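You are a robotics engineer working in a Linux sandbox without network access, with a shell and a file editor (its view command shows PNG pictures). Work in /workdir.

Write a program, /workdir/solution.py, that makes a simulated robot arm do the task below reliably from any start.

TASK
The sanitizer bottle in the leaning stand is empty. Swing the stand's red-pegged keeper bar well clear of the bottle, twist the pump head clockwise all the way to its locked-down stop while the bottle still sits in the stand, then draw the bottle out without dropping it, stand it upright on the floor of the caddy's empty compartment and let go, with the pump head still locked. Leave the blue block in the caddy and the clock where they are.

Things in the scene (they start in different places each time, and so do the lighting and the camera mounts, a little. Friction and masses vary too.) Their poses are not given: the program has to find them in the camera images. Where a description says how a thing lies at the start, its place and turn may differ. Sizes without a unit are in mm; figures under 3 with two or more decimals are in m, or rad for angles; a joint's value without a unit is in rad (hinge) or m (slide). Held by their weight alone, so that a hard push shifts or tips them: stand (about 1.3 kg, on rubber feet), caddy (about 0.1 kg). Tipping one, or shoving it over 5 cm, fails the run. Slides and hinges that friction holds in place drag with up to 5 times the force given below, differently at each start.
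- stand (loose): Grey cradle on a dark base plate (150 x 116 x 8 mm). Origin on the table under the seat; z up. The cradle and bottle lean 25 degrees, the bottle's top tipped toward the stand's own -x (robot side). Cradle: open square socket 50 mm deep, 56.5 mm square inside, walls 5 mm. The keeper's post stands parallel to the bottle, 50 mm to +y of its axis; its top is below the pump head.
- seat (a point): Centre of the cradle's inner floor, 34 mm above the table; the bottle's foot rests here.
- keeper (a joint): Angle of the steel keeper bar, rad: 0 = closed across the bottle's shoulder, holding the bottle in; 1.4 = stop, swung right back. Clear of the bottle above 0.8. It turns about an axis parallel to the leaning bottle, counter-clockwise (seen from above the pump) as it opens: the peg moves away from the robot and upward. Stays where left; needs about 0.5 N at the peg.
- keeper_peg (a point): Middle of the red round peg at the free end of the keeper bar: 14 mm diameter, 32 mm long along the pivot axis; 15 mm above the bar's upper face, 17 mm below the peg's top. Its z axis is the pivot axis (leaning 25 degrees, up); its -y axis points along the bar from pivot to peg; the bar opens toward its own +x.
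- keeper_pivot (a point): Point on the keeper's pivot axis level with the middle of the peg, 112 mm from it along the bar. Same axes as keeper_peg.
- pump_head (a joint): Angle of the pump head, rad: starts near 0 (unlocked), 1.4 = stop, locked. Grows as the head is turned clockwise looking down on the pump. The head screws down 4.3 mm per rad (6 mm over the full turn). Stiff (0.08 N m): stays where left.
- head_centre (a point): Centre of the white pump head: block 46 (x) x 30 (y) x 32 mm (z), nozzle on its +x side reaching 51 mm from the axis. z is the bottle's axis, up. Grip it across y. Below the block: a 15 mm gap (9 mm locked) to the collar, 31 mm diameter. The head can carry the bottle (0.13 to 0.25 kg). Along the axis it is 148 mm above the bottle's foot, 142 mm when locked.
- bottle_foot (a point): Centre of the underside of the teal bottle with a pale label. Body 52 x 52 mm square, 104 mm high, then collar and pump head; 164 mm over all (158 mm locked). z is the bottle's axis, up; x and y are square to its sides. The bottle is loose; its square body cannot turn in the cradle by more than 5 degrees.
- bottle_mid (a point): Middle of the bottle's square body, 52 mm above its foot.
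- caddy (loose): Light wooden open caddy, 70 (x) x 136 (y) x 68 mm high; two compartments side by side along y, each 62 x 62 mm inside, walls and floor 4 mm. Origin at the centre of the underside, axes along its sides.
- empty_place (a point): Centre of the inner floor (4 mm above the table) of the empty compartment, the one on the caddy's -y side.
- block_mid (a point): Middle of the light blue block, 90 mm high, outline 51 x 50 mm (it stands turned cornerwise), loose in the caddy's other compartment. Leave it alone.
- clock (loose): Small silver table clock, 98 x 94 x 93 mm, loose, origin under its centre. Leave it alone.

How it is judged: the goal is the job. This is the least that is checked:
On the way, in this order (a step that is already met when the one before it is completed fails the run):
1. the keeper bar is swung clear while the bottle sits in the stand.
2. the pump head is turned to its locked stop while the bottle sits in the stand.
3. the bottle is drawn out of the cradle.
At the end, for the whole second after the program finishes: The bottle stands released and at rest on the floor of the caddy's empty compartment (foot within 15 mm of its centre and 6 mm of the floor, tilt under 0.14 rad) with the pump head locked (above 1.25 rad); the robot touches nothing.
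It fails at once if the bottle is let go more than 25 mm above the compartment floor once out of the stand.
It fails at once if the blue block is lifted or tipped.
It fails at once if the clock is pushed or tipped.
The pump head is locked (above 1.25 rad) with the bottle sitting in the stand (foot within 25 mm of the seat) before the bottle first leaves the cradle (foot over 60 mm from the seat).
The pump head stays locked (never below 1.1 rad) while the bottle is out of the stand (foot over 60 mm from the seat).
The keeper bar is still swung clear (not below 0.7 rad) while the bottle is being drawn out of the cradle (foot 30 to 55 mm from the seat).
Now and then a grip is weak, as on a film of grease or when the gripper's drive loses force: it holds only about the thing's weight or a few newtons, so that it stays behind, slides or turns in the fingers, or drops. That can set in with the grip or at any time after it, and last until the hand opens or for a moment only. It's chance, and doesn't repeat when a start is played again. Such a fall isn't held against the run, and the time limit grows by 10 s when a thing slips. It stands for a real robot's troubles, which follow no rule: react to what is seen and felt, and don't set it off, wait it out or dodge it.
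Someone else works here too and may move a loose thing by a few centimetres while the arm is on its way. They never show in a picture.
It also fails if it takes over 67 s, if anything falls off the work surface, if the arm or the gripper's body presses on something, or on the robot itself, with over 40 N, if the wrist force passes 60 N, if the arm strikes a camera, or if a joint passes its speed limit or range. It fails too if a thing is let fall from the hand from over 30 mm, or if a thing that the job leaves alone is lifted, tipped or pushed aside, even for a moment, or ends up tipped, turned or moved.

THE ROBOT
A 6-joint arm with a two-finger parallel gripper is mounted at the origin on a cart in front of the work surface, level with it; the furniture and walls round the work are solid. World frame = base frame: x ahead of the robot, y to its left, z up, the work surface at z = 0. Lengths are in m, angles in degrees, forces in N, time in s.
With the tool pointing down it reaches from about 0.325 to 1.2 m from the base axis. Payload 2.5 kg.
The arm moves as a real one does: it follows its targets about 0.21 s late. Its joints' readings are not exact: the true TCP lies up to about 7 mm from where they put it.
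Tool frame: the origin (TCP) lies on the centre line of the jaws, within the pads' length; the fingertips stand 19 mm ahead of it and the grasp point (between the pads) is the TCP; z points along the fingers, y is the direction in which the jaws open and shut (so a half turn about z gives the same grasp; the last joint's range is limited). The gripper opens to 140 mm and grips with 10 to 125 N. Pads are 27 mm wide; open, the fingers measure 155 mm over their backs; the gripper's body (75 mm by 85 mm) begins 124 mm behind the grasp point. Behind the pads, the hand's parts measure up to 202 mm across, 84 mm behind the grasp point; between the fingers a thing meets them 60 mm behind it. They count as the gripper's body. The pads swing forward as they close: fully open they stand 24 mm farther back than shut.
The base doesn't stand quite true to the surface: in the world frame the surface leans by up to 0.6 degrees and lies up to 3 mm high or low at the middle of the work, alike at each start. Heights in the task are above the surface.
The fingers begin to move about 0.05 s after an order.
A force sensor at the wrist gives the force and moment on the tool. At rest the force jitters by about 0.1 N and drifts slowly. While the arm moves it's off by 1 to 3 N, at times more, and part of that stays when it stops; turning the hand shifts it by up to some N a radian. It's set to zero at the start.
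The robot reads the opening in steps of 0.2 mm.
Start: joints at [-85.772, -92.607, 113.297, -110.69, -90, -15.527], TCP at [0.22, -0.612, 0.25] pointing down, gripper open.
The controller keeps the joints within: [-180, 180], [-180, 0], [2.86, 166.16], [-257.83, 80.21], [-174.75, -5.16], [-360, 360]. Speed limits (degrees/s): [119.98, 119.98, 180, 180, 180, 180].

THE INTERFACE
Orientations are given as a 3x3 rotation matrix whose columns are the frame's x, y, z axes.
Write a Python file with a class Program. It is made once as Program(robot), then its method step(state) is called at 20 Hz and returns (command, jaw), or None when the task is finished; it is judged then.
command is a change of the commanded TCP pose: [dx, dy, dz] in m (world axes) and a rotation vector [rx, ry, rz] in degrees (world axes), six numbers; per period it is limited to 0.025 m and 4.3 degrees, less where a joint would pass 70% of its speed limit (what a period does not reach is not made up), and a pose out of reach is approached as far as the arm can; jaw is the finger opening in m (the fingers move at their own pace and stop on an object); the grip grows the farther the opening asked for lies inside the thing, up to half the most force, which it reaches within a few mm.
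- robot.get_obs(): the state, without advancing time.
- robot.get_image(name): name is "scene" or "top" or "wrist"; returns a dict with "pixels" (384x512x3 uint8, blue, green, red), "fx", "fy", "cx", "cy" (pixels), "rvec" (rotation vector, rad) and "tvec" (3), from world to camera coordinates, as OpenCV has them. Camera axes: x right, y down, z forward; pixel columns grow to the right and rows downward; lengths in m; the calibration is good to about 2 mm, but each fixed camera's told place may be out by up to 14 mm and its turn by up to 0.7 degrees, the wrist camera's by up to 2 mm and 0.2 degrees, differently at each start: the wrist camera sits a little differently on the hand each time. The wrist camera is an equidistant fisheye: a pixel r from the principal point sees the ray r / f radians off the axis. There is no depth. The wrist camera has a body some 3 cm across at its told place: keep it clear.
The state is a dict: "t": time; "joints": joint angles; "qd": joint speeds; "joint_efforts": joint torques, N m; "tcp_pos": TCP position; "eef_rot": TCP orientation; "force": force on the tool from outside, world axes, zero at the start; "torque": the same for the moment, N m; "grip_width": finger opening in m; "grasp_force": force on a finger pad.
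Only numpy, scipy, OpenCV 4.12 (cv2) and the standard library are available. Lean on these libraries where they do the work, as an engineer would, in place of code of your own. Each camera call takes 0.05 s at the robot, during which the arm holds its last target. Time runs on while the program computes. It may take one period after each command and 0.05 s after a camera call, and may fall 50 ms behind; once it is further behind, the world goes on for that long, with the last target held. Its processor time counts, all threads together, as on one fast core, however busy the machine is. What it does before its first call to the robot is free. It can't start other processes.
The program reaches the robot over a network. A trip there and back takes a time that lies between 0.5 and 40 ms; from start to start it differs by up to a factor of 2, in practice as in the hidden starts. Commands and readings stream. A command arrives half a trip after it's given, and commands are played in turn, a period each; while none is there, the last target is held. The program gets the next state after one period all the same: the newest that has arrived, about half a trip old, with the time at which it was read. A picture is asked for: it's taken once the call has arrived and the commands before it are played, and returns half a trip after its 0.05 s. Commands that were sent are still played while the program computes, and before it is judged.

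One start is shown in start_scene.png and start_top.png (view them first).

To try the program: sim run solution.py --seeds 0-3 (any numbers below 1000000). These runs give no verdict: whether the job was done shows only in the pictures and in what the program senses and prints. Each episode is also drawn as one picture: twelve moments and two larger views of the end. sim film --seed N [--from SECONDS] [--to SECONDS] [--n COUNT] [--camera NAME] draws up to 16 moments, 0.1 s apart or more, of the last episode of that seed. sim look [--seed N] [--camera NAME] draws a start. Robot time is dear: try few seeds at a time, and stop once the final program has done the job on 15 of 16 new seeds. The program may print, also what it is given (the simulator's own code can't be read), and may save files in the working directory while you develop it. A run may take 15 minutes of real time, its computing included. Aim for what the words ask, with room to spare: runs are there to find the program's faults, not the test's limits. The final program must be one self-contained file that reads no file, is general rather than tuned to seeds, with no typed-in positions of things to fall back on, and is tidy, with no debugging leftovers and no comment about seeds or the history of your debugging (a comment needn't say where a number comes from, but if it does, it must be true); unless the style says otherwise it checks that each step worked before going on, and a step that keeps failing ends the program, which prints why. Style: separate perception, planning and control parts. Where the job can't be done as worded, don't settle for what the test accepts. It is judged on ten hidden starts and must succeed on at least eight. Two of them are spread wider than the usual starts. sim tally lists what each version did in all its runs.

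View /workdir/start_scene.png

View /workdir/start_top.png

```bash
cd /workdir; ls -la; sim --help; sim run --help; sim look --help; sim film --help; nproc; python3 -V
```

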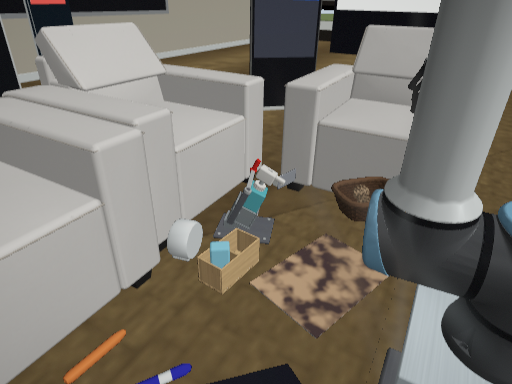

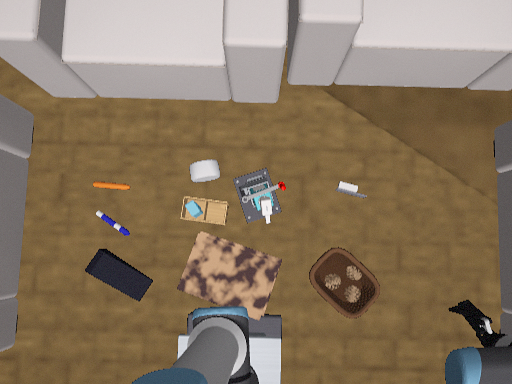

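```text
total 524
drwxr-xr-x  3 agent agent   4096 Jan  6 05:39 .
drwxr-xr-x 23 root  root    4096 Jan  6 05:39 ..
drwxr-xr-x  2 agent agent   4096 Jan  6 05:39 pics
-rw-r--r--  1 agent agent 215608 Jan  1  1970 start_scene.png
-rw-r--r--  1 agent agent 305561 Jan  1  1970 start_top.png
usage: sim [-h] {run,look,film,tally} ...

positional arguments:
  {run,look,film,tally}

options:
  -h, --help            show this help message and exit
usage: sim run [-h] [--seeds SEEDS] [--film] program

positional arguments:
  program

options:
  -h, --help     show this help message and exit
  --seeds SEEDS
  --film
usage: sim look [-h] [--seed SEED] [--camera CAMERA]

options:
  -h, --help       show this help message and exit
  --seed SEED
  --camera CAMERA
usage: sim film [-h] [--seed SEED] [--from START] [--to STOP] [--n N]
                [--camera CAMERA]

options:
  -h, --help       show this help message and exit
  --seed SEED
  --from START
  --to STOP
  --n N
  --camera CAMERA
4
Python 3.13.15
```

```bash
cd /workdir; ls pics; for s in 0 1 2; do for c in top scene wrist; do sim look --seed $s --camera $c; done; done; ls pics; python3 -c "import matplotlib" ; pip list 2>/dev/null
```

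```text
picture: /workdir/pics/look_1.png
picture: /workdir/pics/look_2.png
picture: /workdir/pics/look_3.png
picture: /workdir/pics/look_4.png
picture: /workdir/pics/look_5.png
picture: /workdir/pics/look_6.png
picture: /workdir/pics/look_7.png
picture: /workdir/pics/look_8.png
picture: /workdir/pics/look_9.png
look_1.png
look_2.png
look_3.png
look_4.png
look_5.png
look_6.png
look_7.png
look_8.png
look_9.png
Traceback (most recent call last):
  File "<string>", line 1, in <module>
    import matplotlib
ModuleNotFoundError: No module named 'matplotlib'
```

```bash
cd /workdir; cat > mont.py <<'E'
import sys,cv2,numpy as np
out=sys.argv[1]; n=int(sys.argv[2]); ims=[cv2.imread(f) for f in sys.argv[3:]]
h=max(i.shape[0] for i in ims); w=max(i.shape[1] for i in ims)
ims=[cv2.copyMakeBorder(i,0,h-i.shape[0],0,w-i.shape[1],0) for i in ims]
while len(ims)%n: ims.append(ims[0]*0)
cv2.imwrite(out,np.vstack([np.hstack(ims[i:i+n]) for i in range(0,len(ims),n)]))
E
python3 mont.py m.png 3 pics/look_{1..9}.png
```

View /workdir/m.png

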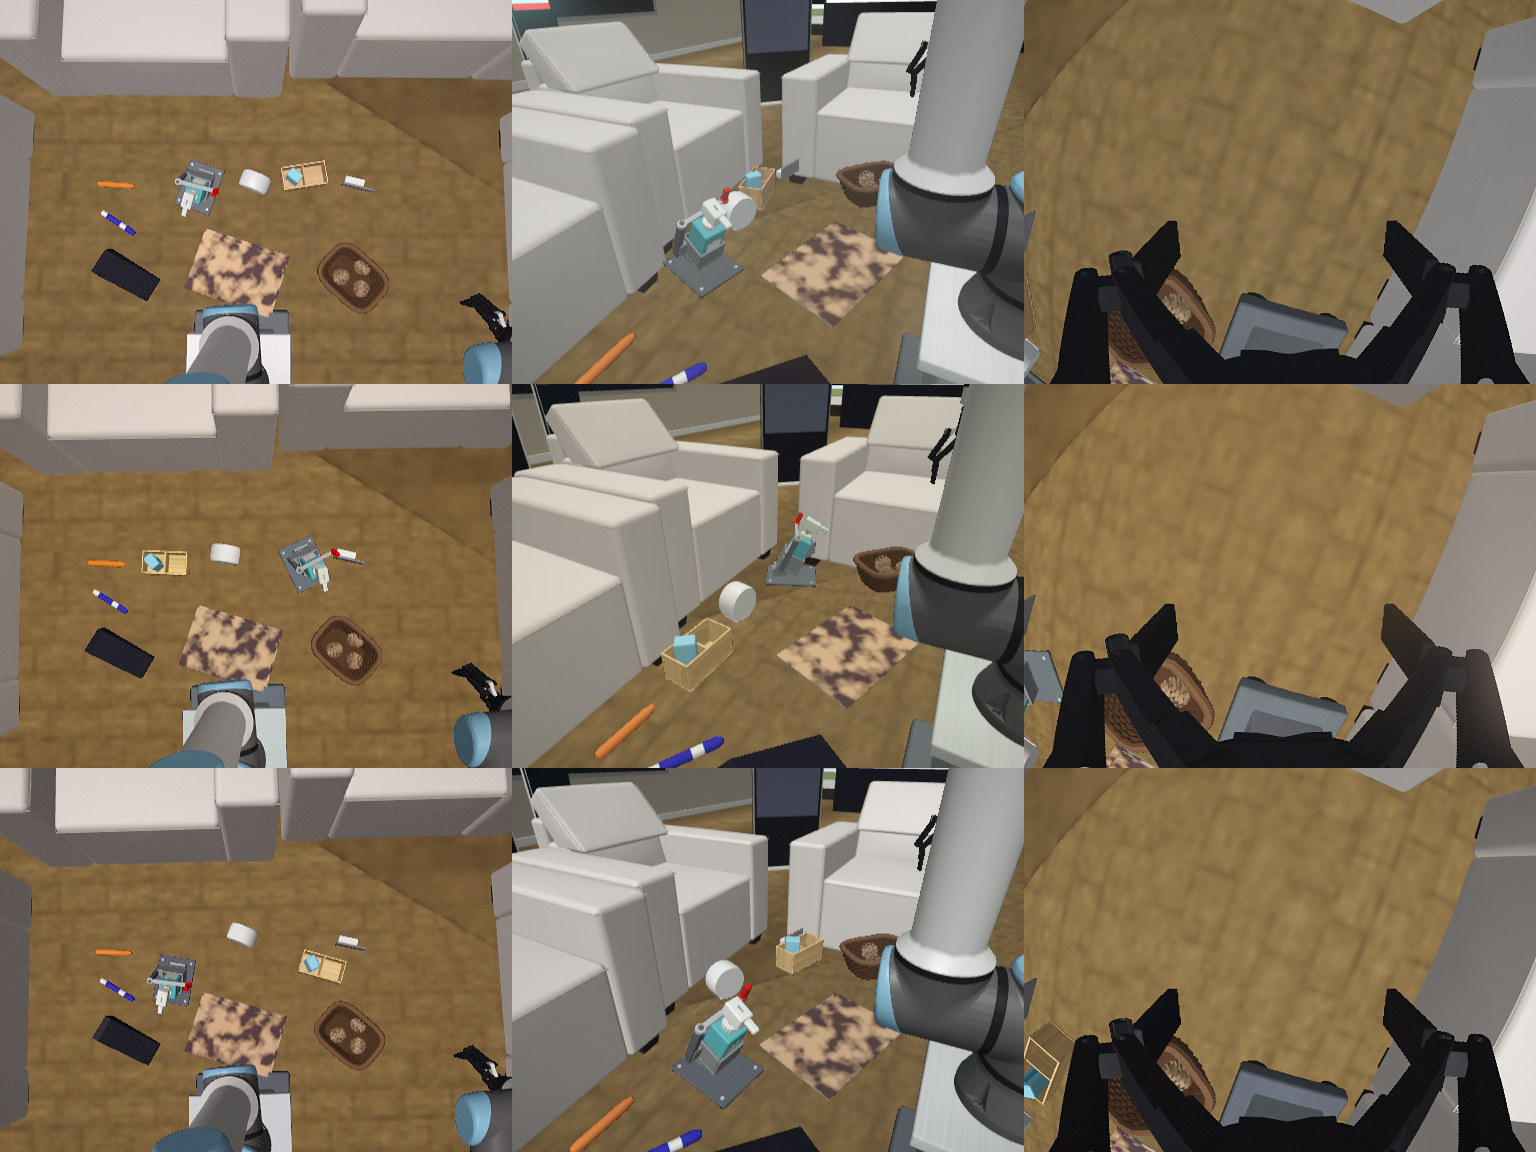

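```bash
cd /workdir; mkdir -p d; cat > e0.py <<'E'
import numpy as np, cv2, pickle, time
class Program:
    def __init__(s, robot):
        s.r=robot
    def step(s, st):
        np.set_printoptions(precision=4,suppress=True)
        print(st)
        d={'st':st}
        for n in ('top','scene','wrist'):
            im=s.r.get_image(n); d[n]=im
            R=cv2.Rodrigues(np.array(im['rvec'],float))[0]; c=-R.T@np.array(im['tvec'])
            print(n,{k:v for k,v in im.items() if k!='pixels'},c,R.T)
        E=np.array(st['eef_rot']); print(E.T@(c-st['tcp_pos']),E.T@R.T)
        pickle.dump(d,open('/workdir/d/start_%d.pkl'%(time.time()*1000%1e8),'wb'))
        return None
E
sim run e0.py --seeds 0; ls d pics
for s in 3 4 5 6 7 8 9 10 11 12 13 14; do sim look --seed $s --camera top; done;  python3 mont.py m.png 4 pics/look_{10..21}.png
```

View /workdir/m.png

```text
seed 0: ran (1.5 s)
  peaks (forces smoothed over 0.04 s; joint_speed as a share of its limit): {'wrist_N': 0.03, 'joint_speed': 0.0}
  printed:
    {'t': 0.0, 'joints': array([ -85.7722,  -92.6074,  113.2976, -110.6895,  -90.0003,  -15.5284]), 'qd': array([ 0.0176, -0.0171, -0.0484, -0.0183, -0.0376, -0.0018]), 'joint_efforts': array([  0.4312, -41.189 , -44.3631,  -4.2447,  -0.0209,   0.0061]), 'tcp_pos': array([ 0.2197, -0.6118,  0.2502]), 'eef_rot': array([[ 0.338 , -0.9411, -0.    ],
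           [-0.9411, -0.338 ,  0.    ],
           [-0.    ,  0.    , -1.    ]]), 'force': array([0., 0., 0.]), 'torque': array([-0.0001, -0.0007,  0.0004]), 'grasp_force': 0.0, 'grip_width': 0.139995}
    top {'fx': 453.692323076949, 'fy': 453.692323076949, 'cx': 256.49358886690544, 'cy': 196.08648763581814, 'rvec': array([ 2.1774, -2.1829,  0.1101]), 'tvec': array([-0.0509,  0.581 ,  1.3881])} [ 0.4532 -0.0373  1.4354] [[-0.003  -0.9959  0.0903]
     [-0.9999  0.0021 -0.0106]
     [ 0.0104 -0.0903 -0.9959]]
    scene {'fx': 349.3800041842696, 'fy': 349.3800041842696, 'cx': 256.50176651796755, 'cy': 184.99510895504267, 'rvec': array([ 0.5507, -2.4505,  1.4492]), 'tvec': array([0.4429, 0.2478, 0.646 ])} [0.1956 0.5933 0.5335] [[-0.8998 -0.1966  0.3895]
     [-0.436   0.4366 -0.7869]
     [-0.0153 -0.8779 -0.4786]]
    wrist {'fx': 325.36425048081486, 'fy': 325.36425048081486, 'cx': 252.47982317908495, 'cy': 193.14627273778217, 'rvec': array([-0.5289,  3.0336,  0.364 ]), 'tvec': array([0.0035, 0.6017, 0.6136])} [ 0.2502 -0.6855  0.4539] [[-0.941  -0.3288 -0.08  ]
     [-0.3384  0.9143  0.2226]
     [-0.0001  0.2366 -0.9716]]
    [ 0.0797 -0.0038 -0.2037] [[ 0.0004 -0.9716 -0.2366]
     [ 1.      0.0004 -0.    ]
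     [ 0.0001 -0.2366  0.9716]]
1 run
d:
start_14016605.pkl

pics:
look_1.png
look_2.png
look_3.png
look_4.png
look_5.png
look_6.png
look_7.png
look_8.png
look_9.png
picture: /workdir/pics/look_10.png
picture: /workdir/pics/look_11.png
picture: /workdir/pics/look_12.png
picture: /workdir/pics/look_13.png
picture: /workdir/pics/look_14.png
picture: /workdir/pics/look_15.png
picture: /workdir/pics/look_16.png
picture: /workdir/pics/look_17.png
picture: /workdir/pics/look_18.png
picture: /workdir/pics/look_19.png
picture: /workdir/pics/look_20.png
picture: /workdir/pics/look_21.png
```

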